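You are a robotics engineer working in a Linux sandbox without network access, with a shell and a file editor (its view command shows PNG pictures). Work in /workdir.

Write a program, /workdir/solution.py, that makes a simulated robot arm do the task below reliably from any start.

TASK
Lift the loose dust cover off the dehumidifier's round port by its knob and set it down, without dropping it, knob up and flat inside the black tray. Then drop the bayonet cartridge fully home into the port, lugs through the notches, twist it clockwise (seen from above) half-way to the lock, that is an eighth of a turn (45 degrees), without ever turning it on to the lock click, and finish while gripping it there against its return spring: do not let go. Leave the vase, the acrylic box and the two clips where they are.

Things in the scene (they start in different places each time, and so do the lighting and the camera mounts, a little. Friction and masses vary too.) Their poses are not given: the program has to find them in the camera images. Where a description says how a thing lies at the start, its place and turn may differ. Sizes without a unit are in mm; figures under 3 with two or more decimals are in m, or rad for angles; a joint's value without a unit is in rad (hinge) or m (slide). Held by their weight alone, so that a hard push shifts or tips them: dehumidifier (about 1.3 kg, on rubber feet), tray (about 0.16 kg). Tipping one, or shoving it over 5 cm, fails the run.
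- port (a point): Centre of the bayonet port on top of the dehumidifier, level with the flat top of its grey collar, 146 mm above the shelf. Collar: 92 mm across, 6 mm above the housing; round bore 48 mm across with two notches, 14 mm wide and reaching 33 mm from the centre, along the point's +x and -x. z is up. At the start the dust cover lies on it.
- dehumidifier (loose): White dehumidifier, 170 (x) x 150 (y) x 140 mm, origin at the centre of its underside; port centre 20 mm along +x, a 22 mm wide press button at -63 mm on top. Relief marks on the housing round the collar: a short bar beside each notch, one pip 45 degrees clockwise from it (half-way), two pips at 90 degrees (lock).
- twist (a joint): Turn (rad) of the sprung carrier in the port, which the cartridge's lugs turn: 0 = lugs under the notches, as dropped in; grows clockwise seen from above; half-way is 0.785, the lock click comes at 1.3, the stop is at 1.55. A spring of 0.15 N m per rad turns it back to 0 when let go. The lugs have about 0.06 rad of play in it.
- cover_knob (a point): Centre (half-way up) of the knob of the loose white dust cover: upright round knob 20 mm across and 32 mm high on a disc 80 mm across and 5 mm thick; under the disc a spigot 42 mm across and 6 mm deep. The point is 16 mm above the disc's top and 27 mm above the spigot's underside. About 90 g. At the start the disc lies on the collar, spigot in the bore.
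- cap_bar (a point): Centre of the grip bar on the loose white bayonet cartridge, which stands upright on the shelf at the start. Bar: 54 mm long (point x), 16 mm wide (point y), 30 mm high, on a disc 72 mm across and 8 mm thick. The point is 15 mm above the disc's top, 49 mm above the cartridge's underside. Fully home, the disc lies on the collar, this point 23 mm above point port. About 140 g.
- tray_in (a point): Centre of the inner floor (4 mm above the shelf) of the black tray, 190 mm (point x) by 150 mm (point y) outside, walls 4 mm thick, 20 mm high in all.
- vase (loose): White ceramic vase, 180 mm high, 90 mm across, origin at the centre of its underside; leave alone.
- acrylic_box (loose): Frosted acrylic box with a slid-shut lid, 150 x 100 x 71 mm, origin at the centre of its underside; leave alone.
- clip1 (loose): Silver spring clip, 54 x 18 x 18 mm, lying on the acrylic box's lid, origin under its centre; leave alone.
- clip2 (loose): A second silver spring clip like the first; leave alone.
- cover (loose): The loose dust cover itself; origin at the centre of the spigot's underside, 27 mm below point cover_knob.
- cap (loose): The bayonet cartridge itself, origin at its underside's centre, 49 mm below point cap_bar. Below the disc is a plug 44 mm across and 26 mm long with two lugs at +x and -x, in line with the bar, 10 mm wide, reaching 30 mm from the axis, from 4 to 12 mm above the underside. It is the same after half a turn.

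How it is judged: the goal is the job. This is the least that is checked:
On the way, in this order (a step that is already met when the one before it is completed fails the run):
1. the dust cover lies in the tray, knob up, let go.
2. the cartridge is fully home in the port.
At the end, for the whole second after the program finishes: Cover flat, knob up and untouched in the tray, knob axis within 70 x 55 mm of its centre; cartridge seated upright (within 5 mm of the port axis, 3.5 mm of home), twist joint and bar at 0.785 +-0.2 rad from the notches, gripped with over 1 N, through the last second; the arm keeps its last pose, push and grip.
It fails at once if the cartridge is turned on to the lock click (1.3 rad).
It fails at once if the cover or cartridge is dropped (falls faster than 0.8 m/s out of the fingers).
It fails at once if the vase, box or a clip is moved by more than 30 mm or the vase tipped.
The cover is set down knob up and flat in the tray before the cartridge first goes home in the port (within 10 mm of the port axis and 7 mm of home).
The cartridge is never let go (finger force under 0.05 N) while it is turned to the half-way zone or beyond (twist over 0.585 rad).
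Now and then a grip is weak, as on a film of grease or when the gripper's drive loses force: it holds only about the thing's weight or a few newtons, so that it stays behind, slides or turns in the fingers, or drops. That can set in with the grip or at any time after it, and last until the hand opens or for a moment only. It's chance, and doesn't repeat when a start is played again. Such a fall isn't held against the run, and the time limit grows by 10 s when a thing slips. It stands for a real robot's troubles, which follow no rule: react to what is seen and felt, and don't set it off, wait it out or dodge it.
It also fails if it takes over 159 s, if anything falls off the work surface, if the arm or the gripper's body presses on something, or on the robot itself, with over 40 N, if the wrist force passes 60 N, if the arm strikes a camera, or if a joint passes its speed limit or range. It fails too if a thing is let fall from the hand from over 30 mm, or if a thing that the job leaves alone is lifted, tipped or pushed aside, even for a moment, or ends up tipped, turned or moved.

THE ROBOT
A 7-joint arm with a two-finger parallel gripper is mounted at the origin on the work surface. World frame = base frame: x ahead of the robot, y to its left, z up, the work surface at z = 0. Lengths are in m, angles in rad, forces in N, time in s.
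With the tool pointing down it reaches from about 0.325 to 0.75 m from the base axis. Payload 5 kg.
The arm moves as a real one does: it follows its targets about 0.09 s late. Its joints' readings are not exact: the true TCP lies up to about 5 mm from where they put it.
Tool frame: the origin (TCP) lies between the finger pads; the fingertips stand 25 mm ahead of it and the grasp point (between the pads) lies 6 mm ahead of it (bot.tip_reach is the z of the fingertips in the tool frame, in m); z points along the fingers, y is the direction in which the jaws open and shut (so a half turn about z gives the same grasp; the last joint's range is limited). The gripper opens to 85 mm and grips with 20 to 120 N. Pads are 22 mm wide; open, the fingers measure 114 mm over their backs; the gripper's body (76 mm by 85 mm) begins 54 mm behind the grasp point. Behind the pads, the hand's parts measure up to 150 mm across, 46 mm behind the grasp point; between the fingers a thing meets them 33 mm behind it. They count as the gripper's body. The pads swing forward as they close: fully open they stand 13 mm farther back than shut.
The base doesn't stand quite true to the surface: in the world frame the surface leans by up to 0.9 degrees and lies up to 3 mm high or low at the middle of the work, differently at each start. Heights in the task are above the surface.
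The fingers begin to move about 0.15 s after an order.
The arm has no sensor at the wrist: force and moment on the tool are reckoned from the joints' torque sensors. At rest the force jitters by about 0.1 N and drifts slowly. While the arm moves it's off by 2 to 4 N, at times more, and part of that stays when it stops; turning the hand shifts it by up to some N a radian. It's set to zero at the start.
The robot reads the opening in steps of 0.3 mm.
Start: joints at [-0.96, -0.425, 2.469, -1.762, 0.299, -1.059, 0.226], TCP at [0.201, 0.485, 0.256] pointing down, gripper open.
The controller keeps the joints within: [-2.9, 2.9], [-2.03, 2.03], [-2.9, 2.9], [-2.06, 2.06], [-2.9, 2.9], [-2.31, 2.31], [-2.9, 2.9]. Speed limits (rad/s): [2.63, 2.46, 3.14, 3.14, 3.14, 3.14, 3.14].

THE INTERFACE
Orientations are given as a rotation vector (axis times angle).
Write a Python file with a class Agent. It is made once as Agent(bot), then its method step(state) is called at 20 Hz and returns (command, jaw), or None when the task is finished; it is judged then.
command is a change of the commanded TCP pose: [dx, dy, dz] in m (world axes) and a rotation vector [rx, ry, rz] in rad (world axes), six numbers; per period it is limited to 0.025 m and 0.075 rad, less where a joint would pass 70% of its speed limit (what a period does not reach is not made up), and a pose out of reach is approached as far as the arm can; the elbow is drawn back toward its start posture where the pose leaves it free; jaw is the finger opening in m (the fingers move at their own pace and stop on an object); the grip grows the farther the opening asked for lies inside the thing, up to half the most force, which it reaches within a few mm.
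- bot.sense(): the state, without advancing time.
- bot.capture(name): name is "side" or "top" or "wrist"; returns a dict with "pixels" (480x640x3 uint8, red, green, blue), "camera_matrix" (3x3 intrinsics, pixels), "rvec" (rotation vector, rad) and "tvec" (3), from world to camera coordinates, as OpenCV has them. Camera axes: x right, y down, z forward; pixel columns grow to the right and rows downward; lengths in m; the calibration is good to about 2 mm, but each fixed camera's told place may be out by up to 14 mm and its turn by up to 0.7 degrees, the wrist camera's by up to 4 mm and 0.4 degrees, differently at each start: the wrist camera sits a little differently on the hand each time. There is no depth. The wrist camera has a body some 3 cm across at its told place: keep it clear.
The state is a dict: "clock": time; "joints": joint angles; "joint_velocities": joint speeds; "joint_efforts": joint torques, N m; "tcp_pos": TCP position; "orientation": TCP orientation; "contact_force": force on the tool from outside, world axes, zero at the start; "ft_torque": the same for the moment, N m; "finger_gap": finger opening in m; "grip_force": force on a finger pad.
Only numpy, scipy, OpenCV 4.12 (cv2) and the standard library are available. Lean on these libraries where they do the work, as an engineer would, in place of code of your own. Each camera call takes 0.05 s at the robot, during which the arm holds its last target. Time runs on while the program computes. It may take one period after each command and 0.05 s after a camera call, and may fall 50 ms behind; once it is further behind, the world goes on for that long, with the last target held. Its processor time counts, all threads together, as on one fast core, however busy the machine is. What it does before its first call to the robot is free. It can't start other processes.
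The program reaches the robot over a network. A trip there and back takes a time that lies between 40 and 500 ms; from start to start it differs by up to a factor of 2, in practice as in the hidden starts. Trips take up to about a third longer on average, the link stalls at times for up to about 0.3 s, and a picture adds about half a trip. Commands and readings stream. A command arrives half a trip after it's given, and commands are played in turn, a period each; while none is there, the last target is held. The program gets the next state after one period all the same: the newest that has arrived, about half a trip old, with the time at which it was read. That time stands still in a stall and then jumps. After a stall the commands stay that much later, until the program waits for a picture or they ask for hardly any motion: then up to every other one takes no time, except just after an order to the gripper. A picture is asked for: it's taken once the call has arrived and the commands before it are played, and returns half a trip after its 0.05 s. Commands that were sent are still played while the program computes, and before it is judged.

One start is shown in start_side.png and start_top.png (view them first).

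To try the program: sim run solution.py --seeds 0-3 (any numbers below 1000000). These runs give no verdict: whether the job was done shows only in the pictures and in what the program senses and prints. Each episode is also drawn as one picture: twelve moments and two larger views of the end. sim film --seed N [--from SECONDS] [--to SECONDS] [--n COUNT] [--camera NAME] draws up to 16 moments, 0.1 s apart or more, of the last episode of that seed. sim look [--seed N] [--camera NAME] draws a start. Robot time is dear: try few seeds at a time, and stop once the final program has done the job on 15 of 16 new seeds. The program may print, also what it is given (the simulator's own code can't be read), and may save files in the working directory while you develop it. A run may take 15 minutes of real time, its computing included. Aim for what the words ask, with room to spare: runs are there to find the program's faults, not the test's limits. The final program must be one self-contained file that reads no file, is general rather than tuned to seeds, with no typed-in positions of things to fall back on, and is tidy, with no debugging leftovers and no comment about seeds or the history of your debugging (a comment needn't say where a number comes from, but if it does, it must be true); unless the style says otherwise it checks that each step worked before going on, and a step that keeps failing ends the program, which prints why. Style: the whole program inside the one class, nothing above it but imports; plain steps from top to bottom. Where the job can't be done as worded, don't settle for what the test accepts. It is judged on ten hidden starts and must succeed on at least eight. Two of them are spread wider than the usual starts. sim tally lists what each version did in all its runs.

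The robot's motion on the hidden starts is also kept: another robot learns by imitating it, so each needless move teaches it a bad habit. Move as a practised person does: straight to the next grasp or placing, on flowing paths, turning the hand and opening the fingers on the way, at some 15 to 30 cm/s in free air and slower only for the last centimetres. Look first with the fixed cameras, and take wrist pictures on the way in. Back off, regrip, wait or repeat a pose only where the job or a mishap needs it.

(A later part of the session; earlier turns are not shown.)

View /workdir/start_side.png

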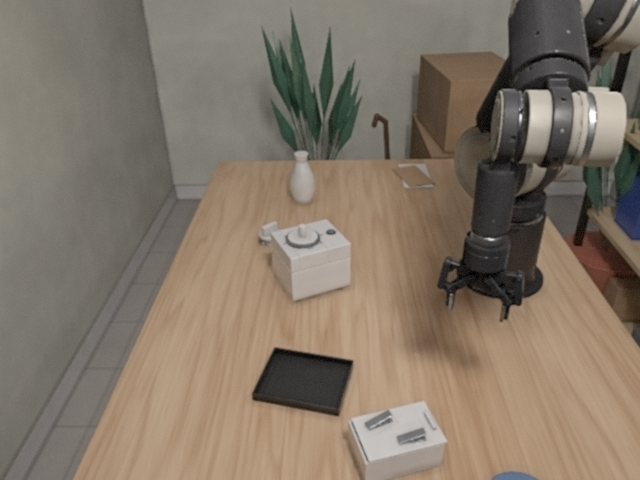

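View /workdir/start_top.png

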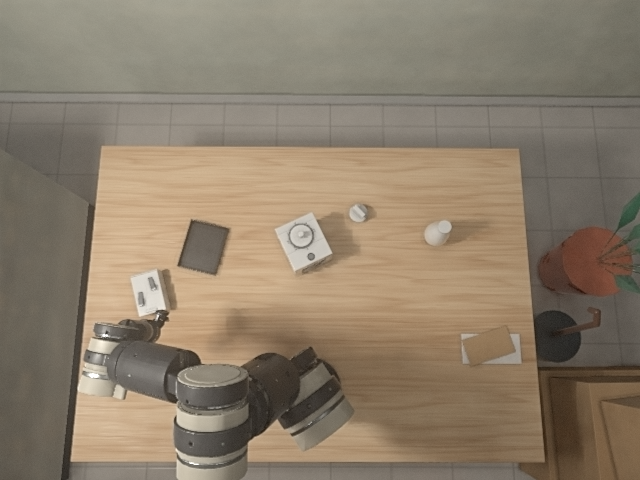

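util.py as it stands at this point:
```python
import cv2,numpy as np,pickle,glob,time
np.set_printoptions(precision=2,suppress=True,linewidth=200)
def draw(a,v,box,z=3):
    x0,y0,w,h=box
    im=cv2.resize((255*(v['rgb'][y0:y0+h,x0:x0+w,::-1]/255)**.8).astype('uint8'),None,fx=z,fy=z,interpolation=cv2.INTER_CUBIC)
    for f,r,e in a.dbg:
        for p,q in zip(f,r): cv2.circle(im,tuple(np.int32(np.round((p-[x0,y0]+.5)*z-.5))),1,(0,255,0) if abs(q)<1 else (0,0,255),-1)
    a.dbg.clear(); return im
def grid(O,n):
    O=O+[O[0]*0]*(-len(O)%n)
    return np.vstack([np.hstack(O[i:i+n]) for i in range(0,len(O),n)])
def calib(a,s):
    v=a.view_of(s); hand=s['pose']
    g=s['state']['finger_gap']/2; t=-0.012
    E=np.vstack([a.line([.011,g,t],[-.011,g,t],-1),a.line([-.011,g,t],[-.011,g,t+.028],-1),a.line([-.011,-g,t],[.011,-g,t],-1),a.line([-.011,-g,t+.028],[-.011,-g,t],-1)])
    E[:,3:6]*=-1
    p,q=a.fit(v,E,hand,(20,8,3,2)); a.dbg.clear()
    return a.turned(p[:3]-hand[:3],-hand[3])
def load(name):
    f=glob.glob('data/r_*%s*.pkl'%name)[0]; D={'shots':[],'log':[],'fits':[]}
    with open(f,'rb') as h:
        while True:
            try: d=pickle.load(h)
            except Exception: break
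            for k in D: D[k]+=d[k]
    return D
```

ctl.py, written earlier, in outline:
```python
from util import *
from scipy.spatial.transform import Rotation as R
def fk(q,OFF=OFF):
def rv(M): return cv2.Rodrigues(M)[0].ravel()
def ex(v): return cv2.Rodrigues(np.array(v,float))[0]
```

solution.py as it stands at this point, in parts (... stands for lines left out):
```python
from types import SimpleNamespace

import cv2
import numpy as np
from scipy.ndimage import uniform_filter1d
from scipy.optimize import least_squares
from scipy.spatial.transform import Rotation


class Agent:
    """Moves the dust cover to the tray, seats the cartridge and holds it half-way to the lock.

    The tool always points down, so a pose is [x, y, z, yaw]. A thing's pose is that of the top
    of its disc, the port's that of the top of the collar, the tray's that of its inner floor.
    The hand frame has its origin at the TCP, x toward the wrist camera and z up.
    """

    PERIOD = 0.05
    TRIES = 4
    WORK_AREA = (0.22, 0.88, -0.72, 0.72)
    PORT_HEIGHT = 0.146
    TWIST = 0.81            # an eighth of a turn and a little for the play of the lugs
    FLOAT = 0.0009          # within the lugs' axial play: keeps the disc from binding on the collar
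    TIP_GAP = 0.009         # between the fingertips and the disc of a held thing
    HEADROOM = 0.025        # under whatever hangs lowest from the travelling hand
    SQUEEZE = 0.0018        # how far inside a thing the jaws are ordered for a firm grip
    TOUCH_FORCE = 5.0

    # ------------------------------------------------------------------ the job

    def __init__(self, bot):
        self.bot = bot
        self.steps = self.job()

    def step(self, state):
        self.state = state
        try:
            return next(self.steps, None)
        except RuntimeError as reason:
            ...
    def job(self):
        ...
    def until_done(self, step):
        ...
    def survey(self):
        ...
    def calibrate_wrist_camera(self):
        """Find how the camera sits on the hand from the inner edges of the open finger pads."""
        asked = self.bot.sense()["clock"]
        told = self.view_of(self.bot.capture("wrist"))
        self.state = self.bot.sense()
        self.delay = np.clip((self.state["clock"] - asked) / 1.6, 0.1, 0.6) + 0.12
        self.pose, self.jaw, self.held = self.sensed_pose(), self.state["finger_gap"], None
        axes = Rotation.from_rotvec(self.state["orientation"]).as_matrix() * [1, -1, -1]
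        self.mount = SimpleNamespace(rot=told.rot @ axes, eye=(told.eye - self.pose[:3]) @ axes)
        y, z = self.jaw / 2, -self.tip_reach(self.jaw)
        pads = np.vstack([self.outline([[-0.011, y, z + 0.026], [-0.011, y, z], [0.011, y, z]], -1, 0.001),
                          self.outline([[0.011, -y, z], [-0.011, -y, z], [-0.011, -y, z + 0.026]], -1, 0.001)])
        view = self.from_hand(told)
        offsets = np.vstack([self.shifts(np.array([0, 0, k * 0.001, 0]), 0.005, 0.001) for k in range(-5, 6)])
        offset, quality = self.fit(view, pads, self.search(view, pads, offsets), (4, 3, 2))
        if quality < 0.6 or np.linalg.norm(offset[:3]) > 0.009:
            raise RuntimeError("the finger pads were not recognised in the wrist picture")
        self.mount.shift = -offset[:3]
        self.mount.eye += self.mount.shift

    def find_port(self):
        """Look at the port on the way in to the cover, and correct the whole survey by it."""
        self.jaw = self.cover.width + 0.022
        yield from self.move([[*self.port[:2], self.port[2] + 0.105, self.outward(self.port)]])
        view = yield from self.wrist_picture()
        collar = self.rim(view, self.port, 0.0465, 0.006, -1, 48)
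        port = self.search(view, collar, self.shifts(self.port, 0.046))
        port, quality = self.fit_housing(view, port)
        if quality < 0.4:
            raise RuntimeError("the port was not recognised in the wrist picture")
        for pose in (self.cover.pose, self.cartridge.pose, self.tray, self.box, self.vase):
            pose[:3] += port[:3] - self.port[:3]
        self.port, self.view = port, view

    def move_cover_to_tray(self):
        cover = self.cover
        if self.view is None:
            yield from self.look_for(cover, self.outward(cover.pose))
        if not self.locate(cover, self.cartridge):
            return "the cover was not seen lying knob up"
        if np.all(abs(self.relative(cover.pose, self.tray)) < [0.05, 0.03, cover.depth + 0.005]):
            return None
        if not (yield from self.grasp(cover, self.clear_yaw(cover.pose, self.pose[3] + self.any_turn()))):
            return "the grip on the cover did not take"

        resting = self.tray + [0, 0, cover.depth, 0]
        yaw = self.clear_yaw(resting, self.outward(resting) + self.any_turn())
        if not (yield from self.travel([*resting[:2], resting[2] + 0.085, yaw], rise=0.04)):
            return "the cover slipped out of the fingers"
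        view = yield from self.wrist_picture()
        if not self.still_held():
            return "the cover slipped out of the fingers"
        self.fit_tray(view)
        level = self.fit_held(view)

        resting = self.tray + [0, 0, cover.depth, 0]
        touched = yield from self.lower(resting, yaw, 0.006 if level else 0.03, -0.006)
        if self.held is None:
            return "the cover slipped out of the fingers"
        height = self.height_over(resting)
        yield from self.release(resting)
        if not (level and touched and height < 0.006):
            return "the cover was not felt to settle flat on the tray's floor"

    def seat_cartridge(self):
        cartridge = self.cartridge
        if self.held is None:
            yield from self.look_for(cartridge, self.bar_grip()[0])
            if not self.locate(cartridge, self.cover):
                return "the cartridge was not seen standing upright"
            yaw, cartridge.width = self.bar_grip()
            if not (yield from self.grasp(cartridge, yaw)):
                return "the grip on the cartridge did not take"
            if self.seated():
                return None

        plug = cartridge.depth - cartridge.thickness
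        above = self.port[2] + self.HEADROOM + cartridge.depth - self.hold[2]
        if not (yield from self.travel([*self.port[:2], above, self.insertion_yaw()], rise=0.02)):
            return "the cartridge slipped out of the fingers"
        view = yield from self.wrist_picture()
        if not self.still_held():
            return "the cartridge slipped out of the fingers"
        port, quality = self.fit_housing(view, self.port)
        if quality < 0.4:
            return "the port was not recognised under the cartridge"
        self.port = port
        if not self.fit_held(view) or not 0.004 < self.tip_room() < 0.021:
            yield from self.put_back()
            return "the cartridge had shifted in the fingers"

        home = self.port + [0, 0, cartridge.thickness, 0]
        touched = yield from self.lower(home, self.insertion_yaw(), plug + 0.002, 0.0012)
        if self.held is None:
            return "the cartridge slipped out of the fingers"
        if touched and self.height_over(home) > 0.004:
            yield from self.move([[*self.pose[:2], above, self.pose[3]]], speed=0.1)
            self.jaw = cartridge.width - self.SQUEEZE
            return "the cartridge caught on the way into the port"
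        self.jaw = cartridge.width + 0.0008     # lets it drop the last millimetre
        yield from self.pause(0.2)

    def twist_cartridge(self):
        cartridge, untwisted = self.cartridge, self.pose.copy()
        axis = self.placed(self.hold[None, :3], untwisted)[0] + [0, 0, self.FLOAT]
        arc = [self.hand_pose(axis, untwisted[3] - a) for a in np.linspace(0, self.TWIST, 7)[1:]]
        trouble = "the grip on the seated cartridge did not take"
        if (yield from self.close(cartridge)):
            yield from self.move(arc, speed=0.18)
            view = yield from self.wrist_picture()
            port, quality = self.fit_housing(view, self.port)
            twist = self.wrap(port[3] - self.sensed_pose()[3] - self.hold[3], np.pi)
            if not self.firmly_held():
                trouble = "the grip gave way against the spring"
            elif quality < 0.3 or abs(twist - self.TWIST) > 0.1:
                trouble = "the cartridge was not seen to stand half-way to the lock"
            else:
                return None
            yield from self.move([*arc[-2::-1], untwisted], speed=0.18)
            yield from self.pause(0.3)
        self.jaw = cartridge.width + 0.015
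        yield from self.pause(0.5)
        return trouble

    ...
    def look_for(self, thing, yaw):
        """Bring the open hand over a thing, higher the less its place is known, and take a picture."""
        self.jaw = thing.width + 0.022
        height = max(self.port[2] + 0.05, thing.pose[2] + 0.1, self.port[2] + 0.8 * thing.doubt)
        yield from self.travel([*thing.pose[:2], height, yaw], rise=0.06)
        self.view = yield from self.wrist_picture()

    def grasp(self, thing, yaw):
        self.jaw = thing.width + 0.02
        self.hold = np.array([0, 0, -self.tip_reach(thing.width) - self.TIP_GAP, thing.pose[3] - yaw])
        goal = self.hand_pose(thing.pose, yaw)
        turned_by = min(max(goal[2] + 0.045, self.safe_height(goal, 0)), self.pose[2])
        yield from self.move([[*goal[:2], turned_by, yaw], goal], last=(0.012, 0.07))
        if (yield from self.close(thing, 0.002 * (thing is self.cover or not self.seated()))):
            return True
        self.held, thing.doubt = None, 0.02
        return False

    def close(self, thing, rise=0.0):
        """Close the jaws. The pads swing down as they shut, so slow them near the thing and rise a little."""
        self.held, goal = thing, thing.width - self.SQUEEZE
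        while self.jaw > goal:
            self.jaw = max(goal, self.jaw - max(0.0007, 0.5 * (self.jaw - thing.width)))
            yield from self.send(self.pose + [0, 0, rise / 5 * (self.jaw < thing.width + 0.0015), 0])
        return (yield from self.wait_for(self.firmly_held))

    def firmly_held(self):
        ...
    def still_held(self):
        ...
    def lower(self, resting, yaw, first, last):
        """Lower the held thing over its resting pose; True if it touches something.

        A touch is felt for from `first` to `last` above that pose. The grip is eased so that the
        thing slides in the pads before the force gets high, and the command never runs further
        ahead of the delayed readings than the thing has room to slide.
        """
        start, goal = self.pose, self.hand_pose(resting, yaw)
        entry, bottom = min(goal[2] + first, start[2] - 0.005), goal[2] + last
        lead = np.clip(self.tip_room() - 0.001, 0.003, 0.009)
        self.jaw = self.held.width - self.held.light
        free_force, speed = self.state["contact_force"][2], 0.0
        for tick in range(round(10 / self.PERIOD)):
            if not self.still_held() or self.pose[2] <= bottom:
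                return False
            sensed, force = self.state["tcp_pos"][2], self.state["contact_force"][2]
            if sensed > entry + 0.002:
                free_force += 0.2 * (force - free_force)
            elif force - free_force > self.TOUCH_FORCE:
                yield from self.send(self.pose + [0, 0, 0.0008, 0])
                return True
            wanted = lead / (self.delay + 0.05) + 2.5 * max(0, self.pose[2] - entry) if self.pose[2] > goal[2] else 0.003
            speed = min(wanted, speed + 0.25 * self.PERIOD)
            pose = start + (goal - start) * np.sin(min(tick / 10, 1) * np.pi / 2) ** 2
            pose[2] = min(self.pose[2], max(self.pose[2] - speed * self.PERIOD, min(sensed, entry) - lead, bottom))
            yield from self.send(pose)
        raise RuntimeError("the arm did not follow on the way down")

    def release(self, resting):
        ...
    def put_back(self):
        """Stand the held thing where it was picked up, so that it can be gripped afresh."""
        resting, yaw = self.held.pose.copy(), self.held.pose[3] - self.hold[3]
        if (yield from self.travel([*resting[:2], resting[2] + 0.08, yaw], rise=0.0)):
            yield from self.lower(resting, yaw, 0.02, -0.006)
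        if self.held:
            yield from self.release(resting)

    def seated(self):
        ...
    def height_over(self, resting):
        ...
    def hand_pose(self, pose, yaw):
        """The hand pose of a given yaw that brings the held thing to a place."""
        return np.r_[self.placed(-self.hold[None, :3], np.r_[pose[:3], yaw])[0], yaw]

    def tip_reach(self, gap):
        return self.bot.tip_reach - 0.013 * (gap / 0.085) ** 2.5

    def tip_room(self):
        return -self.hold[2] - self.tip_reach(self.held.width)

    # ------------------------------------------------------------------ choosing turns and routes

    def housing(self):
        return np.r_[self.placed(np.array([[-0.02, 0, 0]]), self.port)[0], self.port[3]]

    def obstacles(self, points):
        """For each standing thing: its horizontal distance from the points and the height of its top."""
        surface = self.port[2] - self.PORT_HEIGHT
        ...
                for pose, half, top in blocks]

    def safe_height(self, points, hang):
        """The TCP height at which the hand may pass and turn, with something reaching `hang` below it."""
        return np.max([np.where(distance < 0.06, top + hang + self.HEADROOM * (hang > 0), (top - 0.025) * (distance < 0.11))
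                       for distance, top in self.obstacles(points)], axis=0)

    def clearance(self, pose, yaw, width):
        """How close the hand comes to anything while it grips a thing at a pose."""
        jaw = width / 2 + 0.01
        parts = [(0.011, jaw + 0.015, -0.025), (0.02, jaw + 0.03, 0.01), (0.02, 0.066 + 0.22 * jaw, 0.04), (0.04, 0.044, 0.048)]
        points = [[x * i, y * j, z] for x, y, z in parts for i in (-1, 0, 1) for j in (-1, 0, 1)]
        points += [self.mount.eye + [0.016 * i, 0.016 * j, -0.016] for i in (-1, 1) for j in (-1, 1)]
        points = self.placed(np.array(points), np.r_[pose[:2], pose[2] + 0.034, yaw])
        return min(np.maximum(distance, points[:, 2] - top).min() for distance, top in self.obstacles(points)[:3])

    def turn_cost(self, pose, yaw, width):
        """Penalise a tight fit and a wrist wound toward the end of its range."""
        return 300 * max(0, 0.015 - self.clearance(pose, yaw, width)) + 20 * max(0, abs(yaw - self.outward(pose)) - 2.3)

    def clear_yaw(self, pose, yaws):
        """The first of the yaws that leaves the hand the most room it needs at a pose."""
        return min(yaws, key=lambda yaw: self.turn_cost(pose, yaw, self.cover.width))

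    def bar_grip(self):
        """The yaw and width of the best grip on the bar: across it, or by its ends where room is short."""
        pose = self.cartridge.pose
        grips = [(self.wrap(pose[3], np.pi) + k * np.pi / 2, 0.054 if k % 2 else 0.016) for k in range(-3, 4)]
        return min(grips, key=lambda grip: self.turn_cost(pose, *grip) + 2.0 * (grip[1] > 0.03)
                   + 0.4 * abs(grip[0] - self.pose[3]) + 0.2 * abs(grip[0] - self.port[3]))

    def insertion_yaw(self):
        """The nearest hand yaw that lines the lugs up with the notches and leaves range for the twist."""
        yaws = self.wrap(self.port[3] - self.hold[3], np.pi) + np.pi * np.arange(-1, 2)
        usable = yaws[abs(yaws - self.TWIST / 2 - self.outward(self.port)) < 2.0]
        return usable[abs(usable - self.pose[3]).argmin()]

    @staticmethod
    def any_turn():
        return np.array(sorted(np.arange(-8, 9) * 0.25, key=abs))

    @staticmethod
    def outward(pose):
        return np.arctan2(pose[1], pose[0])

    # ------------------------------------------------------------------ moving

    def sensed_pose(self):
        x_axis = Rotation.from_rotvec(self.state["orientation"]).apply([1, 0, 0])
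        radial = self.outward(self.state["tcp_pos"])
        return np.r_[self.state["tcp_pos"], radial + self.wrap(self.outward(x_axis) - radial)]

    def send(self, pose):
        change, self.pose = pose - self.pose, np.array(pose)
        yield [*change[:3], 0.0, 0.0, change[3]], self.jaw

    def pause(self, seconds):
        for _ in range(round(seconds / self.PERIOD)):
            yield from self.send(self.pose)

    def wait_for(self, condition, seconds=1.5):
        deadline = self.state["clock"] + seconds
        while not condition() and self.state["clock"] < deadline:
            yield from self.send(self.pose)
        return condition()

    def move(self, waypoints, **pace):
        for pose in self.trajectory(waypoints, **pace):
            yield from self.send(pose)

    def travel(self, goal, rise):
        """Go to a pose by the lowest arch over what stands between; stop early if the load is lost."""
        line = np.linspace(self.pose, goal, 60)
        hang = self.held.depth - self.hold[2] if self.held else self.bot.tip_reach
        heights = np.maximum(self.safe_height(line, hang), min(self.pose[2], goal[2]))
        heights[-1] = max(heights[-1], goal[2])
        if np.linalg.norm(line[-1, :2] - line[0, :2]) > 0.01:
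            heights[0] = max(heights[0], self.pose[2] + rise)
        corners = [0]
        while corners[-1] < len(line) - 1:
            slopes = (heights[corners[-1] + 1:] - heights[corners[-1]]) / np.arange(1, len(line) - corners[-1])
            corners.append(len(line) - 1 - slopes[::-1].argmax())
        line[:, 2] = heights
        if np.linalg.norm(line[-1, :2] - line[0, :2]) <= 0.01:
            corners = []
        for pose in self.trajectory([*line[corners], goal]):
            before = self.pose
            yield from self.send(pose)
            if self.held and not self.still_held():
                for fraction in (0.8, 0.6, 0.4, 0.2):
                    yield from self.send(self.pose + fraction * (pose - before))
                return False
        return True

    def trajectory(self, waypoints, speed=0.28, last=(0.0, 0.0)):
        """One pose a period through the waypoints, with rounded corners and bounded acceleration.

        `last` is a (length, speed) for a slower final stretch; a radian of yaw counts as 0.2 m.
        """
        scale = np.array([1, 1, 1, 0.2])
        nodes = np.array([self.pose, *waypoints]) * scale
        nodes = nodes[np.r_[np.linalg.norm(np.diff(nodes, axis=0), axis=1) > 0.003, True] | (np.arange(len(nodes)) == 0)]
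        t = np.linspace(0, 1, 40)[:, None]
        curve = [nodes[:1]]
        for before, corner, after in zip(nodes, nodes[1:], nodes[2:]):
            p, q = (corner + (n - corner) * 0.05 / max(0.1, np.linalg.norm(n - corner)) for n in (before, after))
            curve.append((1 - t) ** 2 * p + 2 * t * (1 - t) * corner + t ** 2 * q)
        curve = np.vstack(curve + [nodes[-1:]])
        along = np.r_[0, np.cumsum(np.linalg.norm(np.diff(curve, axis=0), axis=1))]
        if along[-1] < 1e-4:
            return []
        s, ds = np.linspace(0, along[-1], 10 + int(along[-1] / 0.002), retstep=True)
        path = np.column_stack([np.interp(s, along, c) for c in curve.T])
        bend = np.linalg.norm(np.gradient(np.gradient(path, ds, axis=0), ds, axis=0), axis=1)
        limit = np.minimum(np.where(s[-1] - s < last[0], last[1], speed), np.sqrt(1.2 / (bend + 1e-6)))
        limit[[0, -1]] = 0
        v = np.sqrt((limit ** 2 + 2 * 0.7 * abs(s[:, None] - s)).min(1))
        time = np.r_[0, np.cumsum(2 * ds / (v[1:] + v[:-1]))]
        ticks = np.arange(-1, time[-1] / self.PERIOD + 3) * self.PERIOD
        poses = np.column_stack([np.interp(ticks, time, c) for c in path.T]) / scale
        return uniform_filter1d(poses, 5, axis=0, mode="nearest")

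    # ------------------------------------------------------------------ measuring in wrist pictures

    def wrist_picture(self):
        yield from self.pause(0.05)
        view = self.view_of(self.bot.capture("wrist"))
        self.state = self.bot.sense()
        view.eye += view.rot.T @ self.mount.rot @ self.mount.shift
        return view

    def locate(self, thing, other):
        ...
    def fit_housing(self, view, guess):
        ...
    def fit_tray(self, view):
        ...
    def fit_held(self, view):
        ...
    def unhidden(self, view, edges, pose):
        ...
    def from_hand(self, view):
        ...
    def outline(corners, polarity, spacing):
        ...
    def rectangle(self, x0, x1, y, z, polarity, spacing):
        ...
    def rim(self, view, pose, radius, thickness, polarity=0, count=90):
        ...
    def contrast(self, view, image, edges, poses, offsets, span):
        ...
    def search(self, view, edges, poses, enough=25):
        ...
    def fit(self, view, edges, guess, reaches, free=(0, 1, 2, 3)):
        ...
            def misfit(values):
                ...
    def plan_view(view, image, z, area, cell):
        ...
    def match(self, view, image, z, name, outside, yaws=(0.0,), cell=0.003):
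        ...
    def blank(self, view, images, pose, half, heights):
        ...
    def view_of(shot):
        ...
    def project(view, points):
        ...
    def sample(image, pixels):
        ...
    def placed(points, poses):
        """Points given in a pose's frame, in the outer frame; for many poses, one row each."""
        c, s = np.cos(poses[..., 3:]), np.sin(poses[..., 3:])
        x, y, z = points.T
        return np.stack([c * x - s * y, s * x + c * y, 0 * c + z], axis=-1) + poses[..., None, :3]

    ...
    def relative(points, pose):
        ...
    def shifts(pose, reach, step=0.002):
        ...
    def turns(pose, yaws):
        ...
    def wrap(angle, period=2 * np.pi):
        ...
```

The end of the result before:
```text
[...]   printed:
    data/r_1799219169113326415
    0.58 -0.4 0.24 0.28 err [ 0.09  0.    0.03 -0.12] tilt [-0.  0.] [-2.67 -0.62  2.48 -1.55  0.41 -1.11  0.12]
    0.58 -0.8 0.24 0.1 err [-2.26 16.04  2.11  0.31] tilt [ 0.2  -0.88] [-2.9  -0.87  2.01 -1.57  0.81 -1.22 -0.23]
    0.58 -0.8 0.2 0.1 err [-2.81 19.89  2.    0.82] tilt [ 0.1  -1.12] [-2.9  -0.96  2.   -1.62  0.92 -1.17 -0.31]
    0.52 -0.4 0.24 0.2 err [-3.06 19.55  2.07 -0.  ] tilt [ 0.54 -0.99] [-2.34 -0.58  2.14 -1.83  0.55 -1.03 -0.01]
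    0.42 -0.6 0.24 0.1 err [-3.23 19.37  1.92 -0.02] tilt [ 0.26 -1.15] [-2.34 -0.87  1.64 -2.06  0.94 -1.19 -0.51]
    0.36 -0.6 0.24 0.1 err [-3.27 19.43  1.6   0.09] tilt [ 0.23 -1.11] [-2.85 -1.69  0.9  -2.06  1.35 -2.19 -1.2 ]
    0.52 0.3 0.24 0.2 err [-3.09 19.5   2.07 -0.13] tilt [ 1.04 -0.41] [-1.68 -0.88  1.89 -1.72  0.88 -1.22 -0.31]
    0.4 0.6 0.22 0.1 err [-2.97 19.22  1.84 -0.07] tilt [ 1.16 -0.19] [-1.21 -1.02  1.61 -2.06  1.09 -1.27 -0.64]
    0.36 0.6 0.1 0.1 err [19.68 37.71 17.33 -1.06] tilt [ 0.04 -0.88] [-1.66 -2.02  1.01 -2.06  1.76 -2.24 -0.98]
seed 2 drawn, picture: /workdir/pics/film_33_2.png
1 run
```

```bash
cd /workdir; cat > reach.py <<'E'
from util import *
np.set_printoptions(precision=3)
# wrist centre for q1=0 over q2..q5
from scipy.optimize import minimize
from ctl import fk
def wrist(q): 
    p,M,J=fk(q); return p,M
for z in (.045,.065,.12,.2,.26):
    row=[]
    q=np.array([-2.9,-1.3,1.95,-1.58,1.3,-1.19,-.7])
    for r in (.4,.44,.48,.52,.56,.6,.64,.68,.72,.76):
        def con(x):
            p,M,_=fk(np.r_[-2.9,x,0]); return [np.hypot(*p[:2])-r,p[2]-z,M[0,2],M[1,2]]
        f=lambda x:(lambda p:np.arctan2(p[1],p[0]))(fk(np.r_[-2.9,x,0])[0])
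        R=minimize(f,q[1:6],constraints={'type':'eq','fun':con},bounds=[(-2.03,0),(0.5,2.9),(-2.06,0),(-2.9,2.9),(-2.31,2.31)],method='SLSQP')
        row.append(R.fun if R.success else np.nan)
    print(z,np.array(row))
E
python3 reach.py; n=$(ls pics/look_* | wc -l); for s in $(seq 100 199); do sim look --seed $s --camera top >/dev/null; done
cat > dist.py <<'E'
from util import *
from solution import Agent
d=pickle.load(open(sorted(glob.glob('data/p_*'))[0],'rb'))['top']
class B:
    def capture(s,n): return d
a=Agent(B()); T=[]
for i in range(8,156):
    d['pixels']=cv2.imread(f'pics/look_{i}.png')[...,::-1].copy(); a.survey(); s=i-8 if i<56 else i+44
    c=a.cartridge.pose
    T.append([s]+[f(p) for p in (c,a.tray,a.port) for f in (lambda p:np.hypot(*p[:2]),a.outward)]+[o[0] for o in a.obstacles(c)[:3]]+[o[0] for o in a.obstacles(a.tray)[:3]])
T=np.array(T); pickle.dump(T,open('data/T.pkl','wb'))
for n,k,sg in (('cap az',2,1),('cap r',1,1),('cap R',1,-1),('tray az',4,1),('tray r',3,1),('tray R',3,-1),('port r',5,1),('port R',5,-1),('cap wall',7,1),('cap box',8,1),('cap vase',9,1),('tray wall',10,1),('tray vase',12,1)):
    print(n,' '.join('%d:%.2f'%(t[0],t[k])+('(r%.2f)'%t[k-1] if 'az' in n else '') for t in T[np.argsort(sg*T[:,k])][:16 if 'az' in n else 8]))
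E
python3 dist.py
```

```text
0.045 [   nan -0.858 -0.822 -0.773 -0.718 -0.658 -0.592 -0.516 -0.427 -0.317]
0.065 [   nan -0.871 -0.83  -0.779 -0.723 -0.662 -0.594 -0.517 -0.427 -0.315]
0.12 [-0.567 -0.922 -0.864 -0.802 -0.738 -0.671 -0.598 -0.517 -0.423 -0.304]
0.2 [-0.905 -1.057 -0.947 -0.853 -0.768 -0.686 -0.6   -0.508 -0.4   -0.261]
0.26 [-1.202 -1.274 -1.036 -0.899 -0.791 -0.692 -0.593 -0.488 -0.364 -0.193]
cap az 135:-0.74(r0.48) 17:-0.73(r0.43) 146:-0.72(r0.42) 194:-0.72(r0.55) 45:-0.72(r0.58) 11:-0.71(r0.60) 182:-0.71(r0.51) 12:-0.71(r0.51) 113:-0.70(r0.48) 26:-0.69(r0.56) 4:-0.68(r0.49) 160:-0.68(r0.46) 16:-0.68(r0.61) 118:-0.67(r0.64) 123:-0.67(r0.61) 129:-0.66(r0.55)
cap r 134:0.41 31:0.41 146:0.42 17:0.43 108:0.44 198:0.44 170:0.44 154:0.45
cap R 27:0.71 140:0.71 157:0.71 3:0.70 167:0.69 153:0.68 29:0.68 39:0.68
tray az 37:-0.77(r0.47) 141:-0.75(r0.48) 174:-0.74(r0.48) 40:-0.72(r0.59) 172:-0.70(r0.57) 159:-0.70(r0.49) 119:-0.69(r0.50) 168:-0.68(r0.44) 24:-0.67(r0.59) 144:-0.67(r0.59) 185:-0.65(r0.53) 157:-0.64(r0.55) 109:-0.63(r0.54) 101:-0.63(r0.61) 156:-0.63(r0.55) 43:-0.61(r0.44)
tray r 111:0.41 140:0.43 133:0.44 168:0.44 181:0.44 43:0.44 197:0.45 158:0.45
tray R 189:0.73 171:0.72 122:0.71 11:0.71 139:0.71 23:0.70 32:0.69 155:0.69
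port r 180:0.45 182:0.45 35:0.45 145:0.46 12:0.46 30:0.46 173:0.46 135:0.46
port R 13:0.72 175:0.70 14:0.70 178:0.70 38:0.69 153:0.69 28:0.69 118:0.69
cap wall 39:0.07 179:0.07 110:0.07 115:0.07 22:0.08 100:0.08 24:0.08 117:0.08
cap box 20:0.05 123:0.06 19:0.06 168:0.06 38:0.06 11:0.06 138:0.06 47:0.06
cap vase 119:0.05 46:0.06 118:0.06 174:0.07 157:0.07 194:0.07 140:0.07 122:0.07
tray wall 17:0.11 104:0.11 165:0.11 4:0.11 163:0.12 127:0.12 190:0.12 20:0.13
tray vase 12:0.10 32:0.10 143:0.10 41:0.10 148:0.11 130:0.11 192:0.11 19:0.11
```

```bash
cd /workdir; cat > reach2.py <<'E'
from util import *
np.set_printoptions(precision=3)
from scipy.optimize import fsolve
from ctl import fk
Q3=np.arange(2.9,1.1,-.15); print('q3',Q3)
for z in (.045,.065,.12,.18,.25):
    x=[-.5,.2,-.7]; row=[];X=[]
    for q3 in Q3:
        F=lambda x:fk(np.r_[0,x[0],q3,-2.06,x[1],x[2],0])
        x=fsolve(lambda x:[F(x)[0][2]-z,*F(x)[1][:2,2]],x); row.append(np.hypot(*F(x)[0][:2])); X.append(x[0])
    print(z,np.array(row)); print('   q2',np.array(X))
E
python3 reach2.py
cat solution.py dbg_tail.txt > exp.py; cat >> exp.py <<'E'
    def job(s):
        s.state=s.bot.sense(); s.pose=s.sensed_pose(); s.jaw=.085; s.held=None
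        def go(r,az,z,v,w=1.2):
            a=np.array([np.hypot(*s.pose[:2]),s.outward(s.pose),s.pose[2]])
            P=np.linspace(a,[r,az,z],12)[1:]
            yield from s.move([[r*np.cos(z_),r*np.sin(z_),h,z_] for r,z_,h in P],speed=v)
            yield from s.pause(w)
            np.set_printoptions(precision=2)
            print(r,az,z,v,'err',(s.sensed_pose()-s.pose)*1000,'tilt',Rotation.from_rotvec(s.state['orientation']).as_matrix()[:2,2]*57.3,s.state['joints'])
        yield from go(.43,.8,.25,.28)
        yield from go(.43,.8,.18,.15)
        yield from go(.55,.9,.06,.25,2)
        yield from go(.41,.8,.2,.25)
        yield from go(.41,.8,.065,.2)
        yield from go(.55,.9,.06,.25,3)
        yield from go(.45,.9,.06,.1)
        yield from go(.41,.9,.06,.1)
E
sim run exp.py --seeds 2
```

```text
q3 [2.9  2.75 2.6  2.45 2.3  2.15 2.   1.85 1.7  1.55 1.4  1.25]
0.045 [0.476 0.468 0.46  0.453 0.448 0.445 0.443 0.441 0.438 0.435 0.432 0.427]
   q2 [-0.69  -0.74  -0.807 -0.896 -1.009 -1.148 -1.311 -1.489 -1.669 -1.834 -1.976 -2.093]
0.065 [0.478 0.472 0.465 0.457 0.451 0.446 0.443 0.44  0.437 0.434 0.43  0.425]
   q2 [-0.637 -0.684 -0.747 -0.831 -0.939 -1.074 -1.234 -1.412 -1.593 -1.762 -1.909 -2.03 ]
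0.12 [0.477 0.476 0.472 0.466 0.458 0.45  0.442 0.436 0.431 0.426 0.42  0.414]
   q2 [-0.487 -0.525 -0.578 -0.649 -0.743 -0.865 -1.016 -1.191 -1.377 -1.557 -1.718 -1.853]
0.18 [0.465 0.468 0.469 0.466 0.461 0.452 0.441 0.43  0.42  0.412 0.404 0.395]
   q2 [-0.315 -0.342 -0.381 -0.434 -0.509 -0.612 -0.75  -0.921 -1.115 -1.312 -1.492 -1.646]
0.25 [0.439 0.446 0.452 0.455 0.455 0.452 0.443 0.428 0.408 0.391 0.377 0.365]
   q2 [-0.093 -0.102 -0.117 -0.138 -0.172 -0.229 -0.326 -0.486 -0.705 -0.947 -1.172 -1.363]
seed 2: ran (23.17 s)
  peaks (forces smoothed over 0.04 s; joint_speed as a share of its limit): {'wrist_N': 17.24, 'joint_speed': 0.86}
  printed:
    data/r_1799220001063036679
    0.43 0.8 0.25 0.28 err [-0.02  0.13 -0.09  0.8 ] tilt [ 0.06 -0.09] [-0.87 -0.45  1.87 -2.06  0.52 -1.   -0.07]
    0.43 0.8 0.18 0.15 err [ 0.02  0.02 -0.23  0.8 ] tilt [ 0.04 -0.1 ] [-1.09 -0.9   1.87 -2.06  1.04 -1.05 -0.56]
    0.55 0.9 0.06 0.25 err [0.04 0.09 0.01 0.11] tilt [-0.   -0.01] [-1.36 -0.95  2.46 -1.75  0.84 -0.76 -0.23]
    0.41 0.8 0.2 0.25 err [ 0.6   0.39 -1.71  0.73] tilt [ 0.01 -0.22] [-1.11 -1.11  1.64 -2.06  1.18 -1.3  -0.76]
    0.41 0.8 0.065 0.2 err [ 6.22  6.44  8.14 -4.29] tilt [-0.35 -0.16] [-1.42 -2.02  1.23 -2.06  1.84 -2.07 -0.98]
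    0.55 0.9 0.06 0.25 err [ 5.85  5.86  7.18 -2.58] tilt [-0.28 -0.41] [-1.31 -1.12  2.22 -1.68  1.08 -0.95 -0.43]
    0.45 0.9 0.06 0.1 err [ 5.92  5.89  7.22 -2.66] tilt [-0.28 -0.4 ] [-1.21 -0.88  2.38 -2.04  1.03 -0.68 -0.43]
    0.41 0.9 0.06 0.1 err [ 16.44  -2.47   4.26 -48.27] tilt [-1.04 -2.93] [-1.17 -1.64  1.68 -2.06  1.63 -1.52 -0.95]
seed 2 drawn, picture: /workdir/pics/film_34_2.png
1 run
```

```bash
cd /workdir; python3 - <<'E'
s=open('solution.py').read()
def rep(a,b,n=1):
    global s
    assert s.count(a)==n,(s.count(a),a); s=s.replace(a,b)
def block(a,b,new):
    global s
    i=s.index(a); k=s.index(b,i); s=s[:i]+new+s[k:]
rep("""    The tool always points down, so a pose is [x, y, z, yaw]. A thing's pose is that of the top
    of its disc, the port's that of the top of the collar, the tray's that of its inner floor.
    The hand frame has its origin at the TCP, x toward the wrist camera and z up.
""","""    A thing's pose is [x, y, z, yaw] of the top of its disc, the port's that of the top of the
    collar, the tray's that of its inner floor. The hand frame has its origin at the TCP, x toward
    the wrist camera and z up. The hand's pose is [x, y, z, yaw, lean]: it points down, but leans
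    toward its y axis where the arm could not otherwise reach.
""")
rep("""    TOUCH_FORCE = 5.0
""","""    TOUCH_FORCE = 5.0
    JOINT_LIMITS = np.array([2.9, 2.03, 2.9, 2.06, 2.9, 2.31, 2.9])
    WRIST_TO_TCP = 0.348
    INNER_REACH = 0.475     # closer to the base, a low wrist folds the elbow to its limit
    RIGHT_REACH = ((0.44, 0.03), 0.375)     # circle outside which the first joint runs out of range
    UP = np.array([0, 0, 1, 0, 0])
""")
rep("""        self.steps = self.job()

    def step(self, state):
        self.state = state
""","""        self.steps = self.job()
        self.strained = False

    def step(self, state):
        self.state = state
        self.strained |= bool(np.any(np.abs(state["joints"]) > self.JOINT_LIMITS - 0.01))
""")
rep("""        self.pose, self.jaw, self.held = self.sensed_pose(), self.state["finger_gap"], None
        axes = Rotation.from_rotvec(self.state["orientation"]).as_matrix() * [1, -1, -1]
""","""        self.pose = np.r_[self.state["tcp_pos"], self.sensed_yaw(), 0]
        self.jaw, self.held = self.state["finger_gap"], None
        axes = self.sensed_axes().as_matrix()
""")
rep("yield from self.move([[*self.port[:2], self.port[2] + 0.105, self.outward(self.port)]])","yield from self.travel(self.over(self.port, 0.105, self.outward(self.port)), rise=0.0)")
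rep("self.clear_yaw(cover.pose, self.pose[3] + self.any_turn())","self.clear_yaw(cover.pose, self.pose[3])")
rep("""        resting = self.tray + [0, 0, cover.depth, 0]
        yaw = self.clear_yaw(resting, self.outward(resting) + self.any_turn())
        if not (yield from self.travel([*resting[:2], resting[2] + 0.085, yaw], rise=0.04)):""","""        yaw = self.clear_yaw(self.tray_spot(), self.outward(self.tray))
        if not (yield from self.travel(self.over(self.tray_spot(), 0.085, yaw), rise=0.04)):""")
rep("        resting = self.tray + [0, 0, cover.depth, 0]\n","        resting = self.tray_spot()\n")
rep("0.006 if level else 0.03, -0.006)","0.005 + 0.03 * abs(self.pose[4]) if level else 0.03, -0.006)")
rep("height < 0.006","height < 0.008")
rep("""        above = self.port[2] + self.HEADROOM + cartridge.depth - self.hold[2]
        if not (yield from self.travel([*self.port[:2], above, self.insertion_yaw()], rise=0.02)):""","""        above = self.over(self.port, self.HEADROOM + cartridge.depth - self.hold[2], self.insertion_yaw())
        if not (yield from self.travel(above, rise=0.02)):""")
rep("""            yield from self.move([[*self.pose[:2], above, self.pose[3]]], speed=0.1)
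            self.jaw = cartridge.width - self.SQUEEZE
""","""            yield from self.move([self.pose + (above[2] - self.pose[2]) * self.UP], speed=0.1)
            self.jaw = cartridge.width - self.SQUEEZE
            yield from self.make_up()
""")
rep("self.sensed_pose()[3] - self.hold[3]","self.sensed_yaw() - self.hold[3]")
rep("""        yield from self.travel([*thing.pose[:2], height, yaw], rise=0.06)""","""        yield from self.travel(self.over(thing.pose, height - thing.pose[2], yaw), rise=0.06)""")
block("        turned_by = ","        if (yield from self.close(thing,","""        goal[2] += 0.02 * abs(goal[4])
        turned_by = min(max(goal[2] + 0.045, self.safe_height(goal, 0)), self.pose[2])
        yield from self.move([goal + (turned_by - goal[2]) * self.UP, goal], last=(0.012, 0.07))
""")
rep("self.close(thing, 0.002 * (thing is self.cover or not self.seated()))","self.close(thing, 0 if thing is self.cartridge and self.seated() else 0.002)")
block("        while self.jaw > goal:","        return (yield from self.wait_for(self.firmly","""        slant = 0.02 * abs(self.pose[4])
        near = thing.width + 0.0015 + slant
        climb = (rise + slant) * 0.0007 / (near - goal)
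        while self.jaw > goal:
            self.jaw = max(goal, self.jaw - max(0.0007, 0.5 * (self.jaw - thing.width - slant)))
            yield from self.send(self.pose + climb * (self.jaw < near) * self.UP)
""")
rep("self.pose + [0, 0, 0.0008, 0]","self.pose + 0.0008 * self.UP")
rep("self.travel([*resting[:2], resting[2] + 0.08, yaw], rise=0.0)","self.travel(self.over(resting, 0.08, yaw), rise=0.0)")
rep("""        return np.r_[self.placed(-self.hold[None, :3], np.r_[pose[:3], yaw])[0], yaw]
""","""        hand = self.over(pose, 0, yaw)
        hand[:3] -= self.axes(hand).apply(self.hold[:3])
        return hand
""")
rep("""    def housing(self):""","""    def overreach(self, points):
        \"\"\"How far outside its easy range the wrist would be at these places.\"\"\"
        centre, radius = self.RIGHT_REACH
        inside = self.INNER_REACH - np.linalg.norm(points[..., :2], axis=-1)
        beyond = (np.linalg.norm(points[..., :2] - centre, axis=-1) - radius) * (points[..., 1] < 0)
        return np.maximum(inside, 0) + np.maximum(beyond, 0)

    def over(self, pose, height, yaw):
        \"\"\"The hand's pose above a place, leaning no more than reach demands, and not at all over the housing.\"\"\"
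        leans = np.linspace(-0.3, 0.3, 61) * (self.obstacles(pose)[0][0] > 0)
        wrists = pose[:2] + np.outer(self.WRIST_TO_TCP * np.sin(leans), [-np.sin(yaw), np.cos(yaw)])
        return np.r_[pose[:2], pose[2] + height, yaw, leans[np.argmin(self.overreach(wrists) + 0.08 * abs(leans))]]

    def tray_spot(self):
        \"\"\"Where the cover is to rest: in the middle of the tray, or a little off it for easier reach.\"\"\"
        spots = np.array([[x * 0.01, y * 0.009, self.cover.depth] for x in range(-3, 4) for y in range(-2, 3)])
        places = self.placed(spots, self.tray)
        return np.r_[places[np.argmin(self.overreach(places) + 0.1 * np.hypot(*spots.T[:2]))], 0]

    def housing(self):""")
block("    def clearance(","    def bar_grip(",'''    def clearance(self, hand, width):
        """How close the hand comes to anything, with its jaws opened for a thing of this width."""
        jaw = width / 2 + 0.01
        parts = [(0.011, jaw + 0.015, -0.025), (0.02, jaw + 0.03, 0.01), (0.02, 0.066 + 0.22 * jaw, 0.04), (0.04, 0.044, 0.048)]
        points = [[x * i, y * j, z] for x, y, z in parts for i in (-1, 0, 1) for j in (-1, 0, 1)]
        points += [self.mount.eye + [0.016 * i, 0.016 * j, -0.016] for i in (-1, 1) for j in (-1, 1)]
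        points = hand[:3] + self.axes(hand).apply(points)
        return min(np.maximum(distance, points[:, 2] - top).min() for distance, top in self.obstacles(points)[:3])

    def turn_cost(self, pose, yaw, width):
        """Penalise a grip for a tight fit, a stretched reach, a lean or a wrist wound near the end of its range."""
        hand = self.over(pose, self.bot.tip_reach + self.TIP_GAP, yaw)
        wrist = hand[:3] + self.axes(hand).apply([0, 0, self.WRIST_TO_TCP])
        return (300 * max(0, 0.012 - self.clearance(hand, width)) + 150 * self.overreach(wrist)
                + 12 * abs(hand[4]) + 20 * max(0, abs(yaw - self.outward(pose)) - 2.1))

    def clear_yaw(self, pose, wanted):
        """The best yaw near the wanted one for holding the cover at a pose."""
        return min(wanted + np.arange(-8, 9) * 0.25,
                   key=lambda yaw: self.turn_cost(pose, yaw, self.cover.width) + 0.6 * abs(yaw - wanted))

''')
block("    @staticmethod\n    def any_turn","    @staticmethod\n    def outward","")
block("    def sensed_pose(","    def pause(",'''    @staticmethod
    def axes(hand):
        return Rotation.from_euler("ZX", [hand[3], -hand[4]])

    def sensed_axes(self):
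        return Rotation.from_rotvec(self.state["orientation"]) * Rotation.from_euler("x", np.pi)

    def sensed_yaw(self):
        return self.outward(self.sensed_axes().apply([1, 0, 0]))

    def shortfall(self):
        """The command that would take the hand from where it is felt to be to where it was sent."""
        return np.r_[self.pose[:3] - self.state["tcp_pos"], (self.axes(self.pose) * self.sensed_axes().inv()).as_rotvec()]

    def send(self, pose):
        command = np.r_[pose[:3] - self.pose[:3], (self.axes(pose) * self.axes(self.pose).inv()).as_rotvec()]
        self.pose = pose
        yield command, self.jaw

    def make_up(self):
        """Let the arm settle, then give again whatever motion a joint limit has swallowed."""
        yield from self.pause(self.delay + 0.4)
        self.strained, missing = False, self.shortfall()
        if np.linalg.norm(missing[:3]) > 0.06:
            raise RuntimeError("the arm cannot reach the pose it needs")
        shares = np.hanning(12)[1:-1]
        for share in shares / shares.sum():
            yield missing * share, self.jaw

''')
block("    def travel(","        for pose in self.trajectory([*line",'''    def travel(self, goal, rise):
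        """Go to a pose by the lowest arch over what stands between; stop early if the load is lost."""
        line, corners = np.linspace(self.pose, goal, 60), set()
        radii = np.hypot(*line.T[:2])
        nearest = radii.argmin()
        if 6 < nearest < 53 and radii[nearest] < self.INNER_REACH:
            bulge = line[nearest, :2] * (min(self.INNER_REACH + 0.015, radii.max()) / radii[nearest] - 1)
            line[:, :2] += np.outer(np.interp(range(60), [0, nearest, 59], [0, 1, 0]), bulge)
            corners.add(nearest)
        if np.linalg.norm(goal[:2] - self.pose[:2]) > 0.01:
            hang = self.held.depth - self.hold[2] if self.held else self.bot.tip_reach
            heights = np.maximum(self.safe_height(line, hang), line[:, 2])
            heights[0] = max(heights[0], self.pose[2] + rise)
            hull = ConvexHull(np.vstack([np.column_stack([range(60), heights]), [[0, -1], [59, -1]]])).vertices
            arch = np.sort(hull[hull < 60])
            line[:, 2] = np.interp(range(60), arch, heights[arch])
            corners.update(arch)
''')
rep("[*line[corners], goal]","[*line[sorted(corners)], goal]")
rep("from scipy.spatial.transform","from scipy.spatial import ConvexHull\nfrom scipy.spatial.transform")
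rep("a radian of yaw counts","a radian counts")
rep("np.array([1, 1, 1, 0.2])","np.array([1, 1, 1, 0.2, 0.2])")
rep("""    def wrist_picture(self):
        yield from self.pause(0.05)
""","""    def look(self):
        \"\"\"Take a wrist picture on arrival, and make sure that the hand is where it was sent.\"\"\"
        view = yield from self.wrist_picture()
        if np.linalg.norm(self.shortfall() * [1, 1, 1, 0.3, 0.3, 0.1]) > (0.0045 if self.strained else 0.012):
            yield from self.make_up()
        return view

    def wrist_picture(self):
        yield from self.pause(0.05)
""")
s=s.replace("yield from self.wrist_picture()","yield from self.look()")
rep("""        view = yield from self.look()
        if np.linalg.norm(self.shortfall()""","""        view = yield from self.wrist_picture()
        if np.linalg.norm(self.shortfall()""")
rep("""            view = yield from self.look()
            port, quality""","""            view = yield from self.wrist_picture()
            port, quality""")
rep("np.cos(poses[..., 3:]), np.sin(poses[..., 3:])","np.cos(poses[..., 3:4]), np.sin(poses[..., 3:4])")
open('solution.py','w').write(s)
s=open('dbg_tail.txt').read()
s=s.replace("(s.sensed_pose()-s.pose)*1000","s.shortfall()*1000").replace("'room %.0f'%(1000*s.clearance(thing.pose,s.pose[3],thing.width)),'q1 %.2f q7 %.2f'%tuple(s.state['joints'][[0,6]])","'room %.0f lean %.2f'%(1000*s.clearance(s.pose,thing.width),s.pose[4]),'q',' '.join('%.2f'%q for q in s.state['joints'])")
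s+='''    def make_up(s):
        print('  make_up %.1f'%s.state['clock'],s.shortfall()*1000)
        yield from super().make_up()
'''
open('dbg_tail.txt','w').write(s)
E
cat > go.sh <<'E'
#!/bin/bash
cd /workdir; cat solution.py dbg_tail.txt > dbg.py; sim run dbg.py --seeds $1 | grep -v -e '^  printed' -e calibrate_wr -e ' drawn' | sed 's/(forces smoothed.*limit)//'
E
./go.sh 17,45,118,134
```

```text
seed 17: ran (30.29 s, 0.31 s of it while the program computed)
  peaks : {'wrist_N': 19.0, 'joint_speed': 0.41}
    data/r_1799220189528863702
      5.6 fit_housing [ 635.2  -38.7  148.7 -161.8] d [-0.8  1.3  2.7 -4.7] q 0.84 err [-0.1 -2.1 -1.3 -2.1  1.8 -2.6]
      5.6 locate [634.9 -38.9 153.6   0. ] d [-0.4 -0.2 -0.1  0. ] q 0.97 err [-0.1 -2.1 -1.3 -2.1  1.8 -2.6]
      close 7.6 True 25.7 N 19.2 mm room 16 lean 0.00 q -2.48 -0.80 2.60 -1.36 0.43 -1.10 0.10
      10.3 fit_tray [532.9 163.4   9.   47.8] d [-0.3  1.1  2.3  7.8] q 1.00 err [-0.6 -0.5 -1.7 -2.9  1.7  0.8]
      10.3 fit_held [  0.1   0.1 -33.6   0. ] d [0.1 0.1 2.1 0. ] q 0.80 err [-0.6 -0.5 -1.7 -2.9  1.7  0.8]
      lower 10.3-12.6 True touch at -0.0 cmd -1.2 dF [-2.2  0.3 16.8] grip 8.2 delay 0.63
      17.0 locate [ 333.3 -303.1   27.7    0. ] d [-1.  -1.4 -9.   0. ] q 0.92 err [-0.1 -0.3 -0.4  0.1  0.3 -0.5]
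      17.0 locate [ 333.3 -303.1   27.7 1110.3] d [ 0.   0.   0.  28.2] q 0.69 err [-0.1 -0.3 -0.4  0.1  0.3 -0.5]
      close 19.3 True 24.4 N 15.7 mm room 97 lean -0.08 q -2.89 -0.82 2.51 -2.01 0.80 -0.67 -2.04
      22.7 fit_housing [ 635.3  -37.8  148.9 -163.4] d [ 0.1  0.9  0.2 -1.6] q 0.73 err [-0.2 -0.4 -1.8 -1.8  2.3  0.1]
      22.7 fit_held [ -1.1  -1.5 -35.3   0. ] d [-1.1 -1.5 -5.5  0. ] q 0.82 err [-0.2 -0.4 -1.8 -1.8  2.3  0.1]
      lower 22.7-25.5 False touch at 9.0 cmd 1.2 dF [ 1.3 -1.4  0.5] grip 8.4 delay 0.63
      close 26.5 True 30.4 N 15.4 mm room 20 lean 0.00 q -2.46 -0.82 2.54 -1.35 0.47 -1.12 0.19
      28.7 fit_housing [ 637.4  -37.2  149.7 -169.2] d [ 2.1  0.6  0.9 -5.8] q 0.58 err [ 0.3 -0.4 -0.3 -1.6 -0.4  0.3]
    Done: the cover is in the tray and the cartridge is held half-way to the lock.
seed 45: stopped at 22.97 s: the force at the wrist passed 60 N (22.97 s, 0.45 s of it while the program computed)
  peaks : {'wrist_N': 61.45, 'joint_speed': 0.3}
    data/r_1799220189561934241
      5.2 fit_housing [574.3 -63.3 147.8 378.7] d [ 0.3  0.7  1.8 29.6] q 0.79 err [-0.4 -2.1 -1.8 -3.3  3.2 -2.5]
      5.2 locate [574.  -63.4 152.5   0. ] d [-0.3 -0.2 -0.3  0. ] q 0.95 err [-0.4 -2.1 -1.8 -3.3  3.2 -2.5]
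      close 7.1 True 20.2 N 19.2 mm room 16 lean 0.00 q -2.41 -0.67 2.54 -1.62 0.44 -0.98 0.13
      9.8 fit_tray [605.  249.9   7.7 169.9] d [ 0.7  1.1  2.  -4.6] q 1.00 err [-0.5 -0.6 -2.3 -3.4  1.7  0.6]
      9.8 fit_held [  1.2  -0.1 -33.6   0. ] d [ 0.2 -0.1  1.1  0. ] q 0.80 err [-0.5 -0.6 -2.3 -3.4  1.7  0.6]
      lower 9.8-11.6 True touch at -0.3 cmd -1.0 dF [-2.8  1.2 16.1] grip 7.8 delay 0.47
      16.1 locate [ 448.4 -394.5   35.     0. ] d [ 0.  -0.2 -0.8  0. ] q 0.89 err [-1.5 -1.6 -1.5 -0.6  3.1 -2.9]
      16.1 locate [ 448.4 -394.5   35.  2599.6] d [ 0.   0.   0.  51.4] q 0.47 err [-1.5 -1.6 -1.5 -0.6  3.1 -2.9]
      close 18.4 True 36.1 N 16.0 mm room 39 lean 0.18 q -2.89 -1.02 2.42 -1.64 0.62 -0.79 -0.14
      21.2 fit_housing [574.8 -63.9 147.2 370.4] d [ 0.5 -0.6 -0.5 -8.3] q 0.82 err [ 0.1 -0.1 -0.4  0.   0.2 -0.3]
      21.2 fit_held [ -0.9   1.5 -43.9   0. ] d [1.1 1.5 3.9 0. ] q 0.67 err [ 0.1 -0.1 -0.4  0.   0.2 -0.3]
      lower 21.2-22.8 True touch at 18.2 cmd 12.1 dF [-4.3 -6.7 29.3] grip 50.3 delay 0.47
seed 118: stopped at 26.44 s: the force at the wrist passed 60 N (26.44 s, 0.32 s of it while the program computed)
  peaks : {'wrist_N': 60.57, 'joint_speed': 0.33}
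    data/r_1799220189528258261
      5.4 fit_housing [ 675.6   50.3  148.1 -344. ] d [  0.6   1.3   2.1 -12.4] q 0.93 err [-0.1 -1.9 -2.2 -2.7  2.5 -2. ]
      5.4 locate [675.   50.1 152.8   0. ] d [-0.5 -0.2 -0.3  0. ] q 0.99 err [-0.1 -1.9 -2.2 -2.7  2.5 -2. ]
      close 7.4 True 28.4 N 18.8 mm room 16 lean 0.00 q -2.42 -0.89 2.62 -1.16 0.43 -1.19 0.14
      10.8 fit_tray [387.8 388.3   7.7 146.2] d [ 0.2 -1.   1.6 11.6] q 1.00 err [-0.8  0.1 -1.  -1.3  0.3  1.8]
      10.8 fit_held [  0.6   0.1 -33.6   0. ] d [0.6 0.1 2.  0. ] q 0.87 err [-0.8  0.1 -1.  -1.3  0.3  1.8]
      lower 10.8-12.9 True touch at -0.1 cmd -1.3 dF [ 0.3  0.  16. ] grip 7.6 delay 0.60
      18.2 locate [ 482.  -402.3   28.3    0. ] d [-0.5 -2.6 -7.8  0. ] q 0.96 err [-1.3 -1.6 -1.1 -0.1  1.8 -2.5]
      18.2 locate [ 482.  -402.3   28.3 2186.7] d [ 0.   0.   0.  22.5] q 0.57 err [-1.3 -1.6 -1.1 -0.1  1.8 -2.5]
      close 20.7 True 62.4 N 54.3 mm room 2 lean 0.21 q -2.89 -1.01 2.37 -1.73 0.96 -0.61 -1.61
      24.3 fit_housing [ 677.3   51.2  148.4 -342.2] d [1.7 0.9 0.3 1.8] q 0.71 err [ 0.2  0.  -2.  -1.8  1.2  0.8]
      24.3 fit_held [ -1.1   3.1 -38.3   0. ] d [ 3.9  3.1 13.5  0. ] q 0.83 err [ 0.2  0.  -2.  -1.8  1.2  0.8]
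      lower 24.3-26.0 True touch at 19.8 cmd 13.3 dF [-2.7 -2.1 13.3] grip 64.3 delay 0.60
seed 134: stopped at 25.68 s: the force at the wrist passed 60 N (25.68 s, 0.2 s of it while the program computed)
  peaks : {'wrist_N': 62.57, 'joint_speed': 0.48}
    data/r_1799220189827023604
      4.9 fit_housing [518.6  39.3 144.3 332.8] d [-1.4 -1.7 -1.7 18.6] q 0.93 err [-0.  -1.9 -0.6 -2.5  0.9 -2.6]
      4.9 locate [518.3  39.  149.6   0. ] d [-0.3 -0.3  0.3  0. ] q 0.99 err [-0.  -1.9 -0.6 -2.5  0.9 -2.6]
      close 6.8 True 28.3 N 18.8 mm room 17 lean 0.00 q -2.08 -0.57 2.47 -1.85 0.45 -0.88 0.13
      9.8 fit_tray [349.7 320.1   7.7 -77.8] d [-1.   1.8  5.4 16.7] q 0.89 err [-0.6 -0.4 -0.9 -2.5 -0.2  1.5]
      9.8 fit_held [  0.3   0.2 -33.9   0. ] d [0.3 0.2 2.7 0. ] q 0.90 err [-0.6 -0.4 -0.9 -2.5 -0.2  1.5]
      lower 9.8-11.7 True touch at -0.0 cmd -0.8 dF [-2.7  2.4 17. ] grip 8.5 delay 0.56
      16.2 locate [ 358.2 -238.5   28.9    0. ] d [ 0.6 -0.8 -3.3  0. ] q 0.88 err [-1.  -1.7 -0.3 -0.3  0.5 -3.6]
      16.2 locate [ 358.2 -238.5   28.9  160. ] d [  0.    0.    0.  -14.6] q 0.53 err [-1.  -1.7 -0.3 -0.3  0.5 -3.6]
      close 18.5 True 25.0 N 16.3 mm room 84 lean -0.18 q -2.88 -0.81 2.51 -1.98 0.94 -0.79 -1.17
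      21.4 fit_housing [519.1  38.8 144.  333.8] d [ 0.4 -0.5 -0.3  1. ] q 0.96 err [-0.4  0.2 -1.2 -4.4  1.5  1.8]
      21.4 fit_held [ -7.1  -0.7 -54.1   0. ] d [ 0.9 -0.7  1.7  0. ] q 0.48 err [-0.4  0.2 -1.2 -4.4  1.5  1.8]
4 run
```

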